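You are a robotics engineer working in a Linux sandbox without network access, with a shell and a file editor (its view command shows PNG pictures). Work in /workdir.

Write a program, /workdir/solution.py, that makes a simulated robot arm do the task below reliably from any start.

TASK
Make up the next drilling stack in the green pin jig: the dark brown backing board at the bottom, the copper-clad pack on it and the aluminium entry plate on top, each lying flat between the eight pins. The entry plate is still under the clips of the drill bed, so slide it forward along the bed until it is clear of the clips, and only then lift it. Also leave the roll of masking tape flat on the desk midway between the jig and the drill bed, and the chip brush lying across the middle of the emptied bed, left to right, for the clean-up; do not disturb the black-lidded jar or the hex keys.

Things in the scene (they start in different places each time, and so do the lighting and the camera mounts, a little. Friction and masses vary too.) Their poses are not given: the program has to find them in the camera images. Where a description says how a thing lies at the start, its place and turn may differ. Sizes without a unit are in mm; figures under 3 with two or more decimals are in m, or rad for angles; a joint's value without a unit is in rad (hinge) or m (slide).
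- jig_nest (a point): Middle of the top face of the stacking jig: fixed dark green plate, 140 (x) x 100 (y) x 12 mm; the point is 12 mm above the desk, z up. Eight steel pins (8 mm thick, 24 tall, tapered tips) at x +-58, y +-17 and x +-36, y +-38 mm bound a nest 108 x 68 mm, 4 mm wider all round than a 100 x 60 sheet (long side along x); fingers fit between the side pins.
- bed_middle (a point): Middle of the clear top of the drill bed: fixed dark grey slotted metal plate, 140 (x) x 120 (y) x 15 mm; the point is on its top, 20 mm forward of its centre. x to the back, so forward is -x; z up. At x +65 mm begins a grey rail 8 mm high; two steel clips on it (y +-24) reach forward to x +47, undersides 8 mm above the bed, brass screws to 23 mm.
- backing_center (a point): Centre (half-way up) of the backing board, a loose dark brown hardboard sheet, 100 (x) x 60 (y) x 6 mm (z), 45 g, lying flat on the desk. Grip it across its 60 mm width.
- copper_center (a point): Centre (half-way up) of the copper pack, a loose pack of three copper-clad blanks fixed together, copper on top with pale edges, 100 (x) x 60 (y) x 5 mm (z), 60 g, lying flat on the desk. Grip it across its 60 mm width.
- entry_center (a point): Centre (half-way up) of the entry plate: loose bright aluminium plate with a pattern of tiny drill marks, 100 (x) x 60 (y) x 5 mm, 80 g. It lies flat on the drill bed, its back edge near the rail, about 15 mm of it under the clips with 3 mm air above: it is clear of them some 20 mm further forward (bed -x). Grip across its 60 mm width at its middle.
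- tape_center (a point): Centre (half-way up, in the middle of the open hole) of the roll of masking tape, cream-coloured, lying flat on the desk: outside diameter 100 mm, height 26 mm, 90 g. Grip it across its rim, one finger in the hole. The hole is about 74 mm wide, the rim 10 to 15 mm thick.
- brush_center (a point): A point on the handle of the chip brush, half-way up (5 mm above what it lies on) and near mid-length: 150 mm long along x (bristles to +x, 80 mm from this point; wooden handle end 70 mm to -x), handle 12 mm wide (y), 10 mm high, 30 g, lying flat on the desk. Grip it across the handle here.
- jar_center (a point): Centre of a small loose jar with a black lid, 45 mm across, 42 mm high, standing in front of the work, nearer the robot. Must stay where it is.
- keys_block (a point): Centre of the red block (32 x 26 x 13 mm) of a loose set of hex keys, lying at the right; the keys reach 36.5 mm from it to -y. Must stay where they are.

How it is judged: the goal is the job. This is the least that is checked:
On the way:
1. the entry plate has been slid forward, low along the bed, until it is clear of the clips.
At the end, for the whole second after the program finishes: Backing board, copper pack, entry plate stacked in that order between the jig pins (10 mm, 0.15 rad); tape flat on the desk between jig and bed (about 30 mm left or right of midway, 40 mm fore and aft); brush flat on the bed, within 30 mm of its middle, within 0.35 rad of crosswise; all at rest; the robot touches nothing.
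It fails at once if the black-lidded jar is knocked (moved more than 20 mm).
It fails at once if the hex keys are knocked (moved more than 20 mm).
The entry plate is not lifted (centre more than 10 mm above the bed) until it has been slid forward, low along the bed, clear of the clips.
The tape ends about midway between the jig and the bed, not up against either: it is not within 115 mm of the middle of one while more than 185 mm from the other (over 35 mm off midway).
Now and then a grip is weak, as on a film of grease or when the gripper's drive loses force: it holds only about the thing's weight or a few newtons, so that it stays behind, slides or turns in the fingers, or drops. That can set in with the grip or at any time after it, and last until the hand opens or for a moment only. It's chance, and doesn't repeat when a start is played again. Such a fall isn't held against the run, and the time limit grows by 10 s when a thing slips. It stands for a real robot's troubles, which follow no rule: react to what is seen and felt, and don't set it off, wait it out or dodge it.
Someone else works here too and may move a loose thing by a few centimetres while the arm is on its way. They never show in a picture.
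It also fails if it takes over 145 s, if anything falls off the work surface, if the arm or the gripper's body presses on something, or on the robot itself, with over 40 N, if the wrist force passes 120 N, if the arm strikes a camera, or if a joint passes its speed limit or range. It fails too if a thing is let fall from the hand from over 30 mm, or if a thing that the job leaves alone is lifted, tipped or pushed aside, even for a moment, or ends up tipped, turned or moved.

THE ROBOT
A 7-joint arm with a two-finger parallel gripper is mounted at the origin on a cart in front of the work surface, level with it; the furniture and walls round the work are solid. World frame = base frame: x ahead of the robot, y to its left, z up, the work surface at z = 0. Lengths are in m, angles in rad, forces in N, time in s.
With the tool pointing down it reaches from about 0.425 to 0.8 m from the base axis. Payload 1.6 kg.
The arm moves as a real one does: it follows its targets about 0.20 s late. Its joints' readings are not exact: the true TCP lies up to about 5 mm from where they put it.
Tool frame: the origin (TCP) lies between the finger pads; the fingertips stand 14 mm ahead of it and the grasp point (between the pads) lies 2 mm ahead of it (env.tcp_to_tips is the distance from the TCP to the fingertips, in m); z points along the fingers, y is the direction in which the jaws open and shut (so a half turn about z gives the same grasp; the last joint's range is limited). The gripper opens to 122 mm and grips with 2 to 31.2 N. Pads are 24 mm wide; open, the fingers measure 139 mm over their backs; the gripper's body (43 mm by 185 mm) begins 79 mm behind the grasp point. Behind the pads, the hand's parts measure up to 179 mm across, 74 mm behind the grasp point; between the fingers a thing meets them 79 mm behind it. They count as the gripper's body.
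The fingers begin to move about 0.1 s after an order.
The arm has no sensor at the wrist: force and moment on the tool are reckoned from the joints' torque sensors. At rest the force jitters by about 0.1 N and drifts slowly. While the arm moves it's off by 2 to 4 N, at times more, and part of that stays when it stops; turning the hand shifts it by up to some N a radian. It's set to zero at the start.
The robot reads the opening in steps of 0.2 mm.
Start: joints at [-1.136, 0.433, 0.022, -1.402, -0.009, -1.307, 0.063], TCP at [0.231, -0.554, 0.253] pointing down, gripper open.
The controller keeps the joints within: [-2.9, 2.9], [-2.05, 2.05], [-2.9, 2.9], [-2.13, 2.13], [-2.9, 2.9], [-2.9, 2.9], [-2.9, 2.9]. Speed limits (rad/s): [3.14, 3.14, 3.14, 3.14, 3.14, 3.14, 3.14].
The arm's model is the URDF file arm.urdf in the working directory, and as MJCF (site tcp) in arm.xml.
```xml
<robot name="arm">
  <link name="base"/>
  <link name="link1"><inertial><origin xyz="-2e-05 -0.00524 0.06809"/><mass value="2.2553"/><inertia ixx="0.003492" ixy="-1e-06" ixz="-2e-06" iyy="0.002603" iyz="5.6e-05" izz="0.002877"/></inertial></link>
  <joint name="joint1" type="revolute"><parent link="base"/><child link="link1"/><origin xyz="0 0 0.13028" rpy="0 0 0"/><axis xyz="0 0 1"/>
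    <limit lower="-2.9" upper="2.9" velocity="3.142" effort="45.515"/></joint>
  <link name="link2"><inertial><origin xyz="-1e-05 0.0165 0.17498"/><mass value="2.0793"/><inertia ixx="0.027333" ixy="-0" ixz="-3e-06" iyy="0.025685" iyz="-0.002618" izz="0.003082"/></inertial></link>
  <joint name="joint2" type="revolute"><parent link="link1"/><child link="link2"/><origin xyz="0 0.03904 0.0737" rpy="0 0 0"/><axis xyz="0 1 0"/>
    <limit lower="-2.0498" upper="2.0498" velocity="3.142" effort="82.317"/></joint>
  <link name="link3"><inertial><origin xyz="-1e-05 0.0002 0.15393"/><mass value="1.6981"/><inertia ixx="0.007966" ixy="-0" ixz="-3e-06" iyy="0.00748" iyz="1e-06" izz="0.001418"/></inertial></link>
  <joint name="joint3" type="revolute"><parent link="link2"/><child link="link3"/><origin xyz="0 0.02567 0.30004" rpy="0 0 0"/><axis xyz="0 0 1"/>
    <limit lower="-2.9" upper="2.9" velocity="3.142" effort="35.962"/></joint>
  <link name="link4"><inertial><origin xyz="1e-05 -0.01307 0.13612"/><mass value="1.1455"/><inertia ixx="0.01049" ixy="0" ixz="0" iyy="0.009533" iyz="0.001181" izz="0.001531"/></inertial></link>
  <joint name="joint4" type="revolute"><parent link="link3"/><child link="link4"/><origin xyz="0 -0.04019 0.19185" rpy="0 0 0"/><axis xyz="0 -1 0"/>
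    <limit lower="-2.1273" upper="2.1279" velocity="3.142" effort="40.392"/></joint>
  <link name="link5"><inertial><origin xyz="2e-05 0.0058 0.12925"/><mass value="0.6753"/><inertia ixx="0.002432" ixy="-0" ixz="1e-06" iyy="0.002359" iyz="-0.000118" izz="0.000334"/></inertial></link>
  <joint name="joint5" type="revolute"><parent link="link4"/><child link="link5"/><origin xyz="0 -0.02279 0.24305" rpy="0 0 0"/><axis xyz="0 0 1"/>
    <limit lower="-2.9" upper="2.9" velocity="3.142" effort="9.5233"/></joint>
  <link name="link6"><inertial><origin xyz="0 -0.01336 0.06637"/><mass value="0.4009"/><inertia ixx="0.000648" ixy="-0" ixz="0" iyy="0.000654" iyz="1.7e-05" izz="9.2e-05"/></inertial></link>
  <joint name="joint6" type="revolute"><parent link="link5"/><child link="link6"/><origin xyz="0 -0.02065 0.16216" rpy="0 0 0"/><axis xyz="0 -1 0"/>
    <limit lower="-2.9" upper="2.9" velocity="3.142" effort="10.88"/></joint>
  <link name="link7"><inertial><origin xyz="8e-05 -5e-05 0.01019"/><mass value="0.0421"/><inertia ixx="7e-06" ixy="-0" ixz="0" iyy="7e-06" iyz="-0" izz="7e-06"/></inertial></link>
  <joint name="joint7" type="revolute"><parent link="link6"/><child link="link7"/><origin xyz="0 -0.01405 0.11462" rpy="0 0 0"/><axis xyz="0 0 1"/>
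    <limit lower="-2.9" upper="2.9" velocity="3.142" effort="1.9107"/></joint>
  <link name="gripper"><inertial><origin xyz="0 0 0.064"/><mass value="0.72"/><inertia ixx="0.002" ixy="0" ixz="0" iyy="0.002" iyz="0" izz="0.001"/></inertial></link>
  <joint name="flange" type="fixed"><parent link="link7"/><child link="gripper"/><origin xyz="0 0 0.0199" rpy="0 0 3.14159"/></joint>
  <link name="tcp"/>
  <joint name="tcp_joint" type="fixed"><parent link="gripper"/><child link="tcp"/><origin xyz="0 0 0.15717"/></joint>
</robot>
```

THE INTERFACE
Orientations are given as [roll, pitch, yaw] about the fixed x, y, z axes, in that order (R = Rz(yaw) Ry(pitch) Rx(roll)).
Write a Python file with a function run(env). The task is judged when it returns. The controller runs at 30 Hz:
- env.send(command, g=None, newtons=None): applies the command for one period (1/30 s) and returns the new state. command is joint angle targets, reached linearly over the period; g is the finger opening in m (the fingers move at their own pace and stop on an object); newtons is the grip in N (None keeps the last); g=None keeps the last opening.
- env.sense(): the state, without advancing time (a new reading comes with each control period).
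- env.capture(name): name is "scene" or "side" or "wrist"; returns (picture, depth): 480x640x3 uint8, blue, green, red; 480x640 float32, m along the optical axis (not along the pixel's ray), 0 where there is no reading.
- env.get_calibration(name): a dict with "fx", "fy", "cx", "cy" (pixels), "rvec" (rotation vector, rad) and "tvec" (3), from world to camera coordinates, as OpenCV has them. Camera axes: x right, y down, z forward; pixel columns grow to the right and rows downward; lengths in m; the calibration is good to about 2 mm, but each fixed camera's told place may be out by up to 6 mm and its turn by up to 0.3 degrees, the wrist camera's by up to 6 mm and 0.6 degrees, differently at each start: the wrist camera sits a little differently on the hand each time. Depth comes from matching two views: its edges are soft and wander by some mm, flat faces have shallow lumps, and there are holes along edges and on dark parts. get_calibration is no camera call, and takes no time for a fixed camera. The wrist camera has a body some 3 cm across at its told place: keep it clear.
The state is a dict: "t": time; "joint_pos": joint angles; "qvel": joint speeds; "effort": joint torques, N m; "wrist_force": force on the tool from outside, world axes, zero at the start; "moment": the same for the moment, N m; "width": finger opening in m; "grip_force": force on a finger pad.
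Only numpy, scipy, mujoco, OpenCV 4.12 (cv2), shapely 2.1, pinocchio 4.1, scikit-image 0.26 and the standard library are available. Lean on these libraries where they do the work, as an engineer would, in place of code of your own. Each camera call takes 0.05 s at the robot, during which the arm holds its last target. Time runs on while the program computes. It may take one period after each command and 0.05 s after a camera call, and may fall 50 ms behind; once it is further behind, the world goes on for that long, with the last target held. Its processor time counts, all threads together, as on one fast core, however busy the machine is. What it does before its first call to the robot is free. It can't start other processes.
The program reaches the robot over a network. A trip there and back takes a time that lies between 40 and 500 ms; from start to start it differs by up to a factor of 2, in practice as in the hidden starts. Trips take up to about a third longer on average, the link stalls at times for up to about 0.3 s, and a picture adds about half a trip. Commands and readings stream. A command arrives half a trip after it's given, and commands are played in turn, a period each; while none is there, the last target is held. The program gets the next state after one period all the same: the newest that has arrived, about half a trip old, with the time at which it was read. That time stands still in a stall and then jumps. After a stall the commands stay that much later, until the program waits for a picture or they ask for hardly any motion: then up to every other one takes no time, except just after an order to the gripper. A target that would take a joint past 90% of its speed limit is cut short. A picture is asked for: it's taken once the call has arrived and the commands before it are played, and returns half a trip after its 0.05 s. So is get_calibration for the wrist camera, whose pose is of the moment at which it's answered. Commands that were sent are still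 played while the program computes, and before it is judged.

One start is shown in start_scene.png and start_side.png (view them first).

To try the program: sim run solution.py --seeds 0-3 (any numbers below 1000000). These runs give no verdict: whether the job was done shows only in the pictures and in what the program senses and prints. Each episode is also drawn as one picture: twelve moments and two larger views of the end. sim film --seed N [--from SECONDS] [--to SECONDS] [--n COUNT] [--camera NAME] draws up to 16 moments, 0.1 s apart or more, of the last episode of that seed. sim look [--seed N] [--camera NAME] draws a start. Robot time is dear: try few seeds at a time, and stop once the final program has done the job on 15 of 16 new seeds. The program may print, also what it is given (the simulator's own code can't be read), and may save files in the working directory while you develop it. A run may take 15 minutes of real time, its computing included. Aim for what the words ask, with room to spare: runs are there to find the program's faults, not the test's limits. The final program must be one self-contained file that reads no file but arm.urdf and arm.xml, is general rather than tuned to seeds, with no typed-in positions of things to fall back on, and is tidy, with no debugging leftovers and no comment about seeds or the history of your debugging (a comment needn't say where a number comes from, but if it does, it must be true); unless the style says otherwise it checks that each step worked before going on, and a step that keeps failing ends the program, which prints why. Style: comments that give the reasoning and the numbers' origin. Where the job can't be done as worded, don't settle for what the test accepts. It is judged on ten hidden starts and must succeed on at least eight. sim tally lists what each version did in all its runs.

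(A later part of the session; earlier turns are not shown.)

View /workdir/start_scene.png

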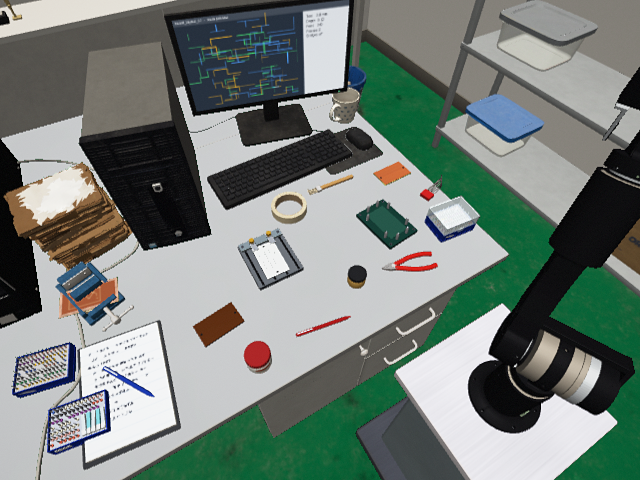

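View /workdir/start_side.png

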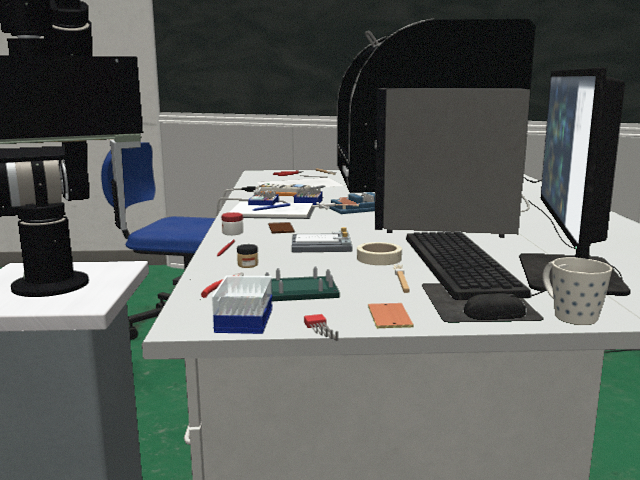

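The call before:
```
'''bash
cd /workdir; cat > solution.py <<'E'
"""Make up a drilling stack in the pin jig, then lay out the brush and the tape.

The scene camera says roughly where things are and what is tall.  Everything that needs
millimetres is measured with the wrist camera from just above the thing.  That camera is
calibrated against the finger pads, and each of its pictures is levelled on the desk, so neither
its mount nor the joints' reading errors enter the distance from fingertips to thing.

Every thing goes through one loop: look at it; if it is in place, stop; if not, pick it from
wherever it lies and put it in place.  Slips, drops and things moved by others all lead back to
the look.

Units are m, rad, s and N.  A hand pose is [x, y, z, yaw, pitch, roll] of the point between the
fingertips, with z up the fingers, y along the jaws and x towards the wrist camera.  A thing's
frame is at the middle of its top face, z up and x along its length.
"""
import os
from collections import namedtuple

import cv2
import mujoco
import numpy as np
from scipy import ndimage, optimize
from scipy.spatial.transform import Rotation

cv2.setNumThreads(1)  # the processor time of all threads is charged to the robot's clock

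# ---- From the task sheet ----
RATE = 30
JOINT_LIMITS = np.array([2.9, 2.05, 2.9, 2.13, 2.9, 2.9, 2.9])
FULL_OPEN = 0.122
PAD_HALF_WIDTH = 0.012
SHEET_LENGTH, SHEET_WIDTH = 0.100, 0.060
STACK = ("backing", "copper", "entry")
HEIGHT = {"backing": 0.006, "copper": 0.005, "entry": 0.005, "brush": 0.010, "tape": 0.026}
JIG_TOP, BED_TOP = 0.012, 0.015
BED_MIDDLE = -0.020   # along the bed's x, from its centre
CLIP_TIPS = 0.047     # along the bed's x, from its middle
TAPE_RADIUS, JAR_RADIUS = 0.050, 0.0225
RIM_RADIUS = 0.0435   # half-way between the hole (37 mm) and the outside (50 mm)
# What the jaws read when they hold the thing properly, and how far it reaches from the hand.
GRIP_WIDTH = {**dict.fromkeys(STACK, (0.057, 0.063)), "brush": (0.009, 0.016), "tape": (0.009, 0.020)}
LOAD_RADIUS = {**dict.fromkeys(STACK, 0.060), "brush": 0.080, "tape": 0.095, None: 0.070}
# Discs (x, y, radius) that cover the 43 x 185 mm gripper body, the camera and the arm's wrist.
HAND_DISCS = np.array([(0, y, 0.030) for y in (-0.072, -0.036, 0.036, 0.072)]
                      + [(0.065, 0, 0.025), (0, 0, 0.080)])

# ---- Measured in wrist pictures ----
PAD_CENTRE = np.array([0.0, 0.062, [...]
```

View /workdir/m.png

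```text
data/start0_1002.pkl [ 2.508 -2.997 -1.595] jig [0.498 0.26 ] bed [ 0.531 -0.06 ] backing [0.682 0.038] copper [ 0.67  -0.199] brush [0.668 0.2  ] tape [0.441 0.432] jar [0.414 0.105] keys [ 0.538 -0.209] entry [0.367 0.755] 0.09 0.06445774
data/start10_1261.pkl [ 0.351  3.499 -2.278] jig [0.493 0.242] bed [ 0.505 -0.03 ] backing [0.459 0.444] copper [ 0.638 -0.164] brush [0.601 0.119] tape [0.663 0.024] jar [0.41  0.105] keys [ 0.485 -0.177] entry [0.37  0.764] 0.07 0.064948566
data/start11_1287.pkl [4.92  2.912 1.646] jig [0.502 0.275] bed [ 0.496 -0.025] backing [0.648 0.204] copper [0.504 0.468] brush [ 0.662 -0.211] tape [0.653 0.012] jar [0.377 0.079] keys [ 0.539 -0.194] entry [0.688 0.027] 0.07 0.06499974
data/start12_1284.pkl [ 3.575 -2.706  2.357] jig [ 0.51  -0.028] bed [0.48  0.227] backing [0.483 0.439] copper [0.622 0.174] brush [ 0.656 -0.174] tape [0.677 0.035] jar [0.405 0.114] keys [ 0.492 -0.161] entry [0.372 0.749] 0.07 0.06485165
data/start1_1003.pkl [ 3.456  2.728 -2.411] jig [ 0.467 -0.023] bed [0.481 0.26 ] backing [0.661 0.21 ] copper [0.503 0.472] brush [ 0.625 -0.198] tape [0.638 0.02 ] jar [0.413 0.078] keys [ 0.518 -0.184] entry [0.36  0.757] 0.07 0.064877905
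data/start3_1221.pkl [-0.085  1.233 -3.291] jig [ 0.466 -0.051] bed [0.471 0.273] backing [ 0.657 -0.177] copper [0.693 0.121] brush [0.45  0.431] tape [0.619 0.011] jar [0.405 0.084] keys [ 0.508 -0.18 ] entry [0.464 0.274] 0.07 0.06551228
data/start4_1222.pkl [4.623 2.041 0.351] jig [ 0.467 -0.07 ] bed [0.505 0.253] backing [ 0.654 -0.139] copper [0.676 0.055] brush [0.5   0.438] tape [0.666 0.217] jar [0.368 0.146] keys [ 0.518 -0.212] entry [0.697 0.214] 0.07 0.06590106
data/start5_1220.pkl [-0.965  1.109  4.085] jig [0.548 0.286] bed [ 0.522 -0.054] backing [ 0.641 -0.182] copper [0.508 0.461] brush [0.675 0.203] tape [ 0.669 -0.054] jar [0.399 0.115] keys [ 0.537 -0.198] entry [ 0.517 -0.052] 0.06 0.06391098
data/start6_1223.pkl [-4.008  2.613  1.818] jig [0.468 0.26 ] bed [ 0.48 -0.05] backing [ 0.626 -0.207] copper [0.5   0.408] brush [0.701 0.14 ] tape [0.624 0.049] jar [0.378 0.097] keys [ 0.501 -0.169] entry [ 0.475 -0.049] 0.07 0.06527798
data/start7_1254.pkl [ 0.431 -0.614 -2.097] jig [ 0.526 -0.023] bed [0.462 0.307] backing [0.426 0.468] copper [0.671 0.218] brush [0.646 0.002] tape [ 0.625 -0.18 ] jar [0.366 0.112] keys [ 0.519 -0.183] entry [0.457 0.303] 0.07 0.06476134
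data/start8_1252.pkl [ 0.525  2.775 -5.119] jig [ 0.522 -0.056] bed [0.508 0.273] backing [0.419 0.421] copper [ 0.667 -0.19 ] brush [0.671 0.003] tape [0.672 0.197] jar [0.425 0.078] keys [ 0.491 -0.182] entry [0.37  0.768] 0.06 0.06812344
data/start9_1258.pkl [ 1.695 -0.807 -1.858] jig [ 0.528 -0.061] bed [0.514 0.227] backing [0.692 0.176] copper [0.454 0.442] brush [ 0.695 -0.157] tape [0.673 0.045] jar [0.386 0.1  ] keys [ 0.543 -0.225] entry [ 0.391 -0.203] 0.07 0.06502302
[ 3.503  2.322 -2.269] -0.007505242527188385
[ 3.456  2.305 -2.267] -0.007980693244954885
[ 3.485  2.343 -2.233] -0.0077511292621694735
jig130 2.0 0.019
     jig [473.472 -27.32   12.4    47.734   1.288  -0.783] 0.005 
     brush [ 620.662 -174.777   10.156 1788.278    0.024    0.   ] 0.005 
     tape [635.593  20.439  26.192  -0.     -0.823   0.417] 0.011 
jig80 1.87 0.022
     jig [473.713 -27.269  12.389  47.895   0.384  -0.096] 0.009 
jig80r 1.89 0.022
     jig [474.058 -27.042  12.367  47.228   0.699  -0.879] 0.015 
     tape [636.393  20.18   26.177  -0.      0.574  -0.293] 0.01 
     jar [ 424.067   72.247   42.482 -870.762    3.732   -0.317] 0.008 
jig80l 1.89 0.01
     jig [473.783 -27.24   12.388  47.305  -0.208   0.334] 0.007 
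bed90 2.26 0.01
     bed [ 465.862  259.421   15.    -130.467    0.       0.   ] 0.009 
tape 2.7 0.01
     backing [  665.85    206.736     6.161 -1243.935     1.181     0.806] 0.005 [array([42.017,  0.034])]
     tape [636.96   21.335  26.156   0.      0.404   0.286] 0.005 
brush 2.67 0.01
     brush [ 624.452 -179.835   10.104 1787.967   -0.917    0.   ] 0.004 
back 2.89 0.018
     backing [  665.949   208.357     6.18  -1244.167     0.586    -1.643] 0.01 [array([-42.905,   0.007]), array([42.927, -0.015])]
copper 2.62 0.022
     copper [ 509.219  468.529    5.245 1308.07    -0.707    1.506] 0.009 [array([-42.95 ,   0.026]), array([42.86 ,  0.049])]
copper25 2.67 0.018
     copper [ 509.19   468.637    5.25  1308.982   -0.521    1.105] 0.006 [array([-42.894,  -0.003]), array([42.892, -0.092])]
     entry [ 458.752  593.002   13.246 -195.59    -1.832   -0.758] 0.007 [array([-30.475,   0.016]), array([30.514, -0.047])]
touch 2.69 0.01
     copper [ 509.304  468.634    5.228 1309.2     -0.496    1.267] 0.007 [array([-42.867,   0.067]), array([42.944, -0.042])]
grip 2.69 0.01
     copper [ 509.365  469.601    5.277 1308.267    0.349    0.048] 0.006 [array([41.963, -0.02 ])]
     entry [ 458.659  593.055   13.233 -195.752   -1.281    0.39 ] 0.008 [array([-30.463,   0.073]), array([30.552,  0.03 ])]
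held 2.9 0.01
     copper [ 509.323  469.295    5.311 1308.35     0.763    2.191] 0.005 [array([42.   ,  0.042])]
heldjig 1.47 0.01
     jig [473.562 -27.259  12.355  47.985   0.441  -0.131] 0.005 
     jar [ 425.373   70.261   42.38  -618.728    6.344   -0.03 ] 0.004
```

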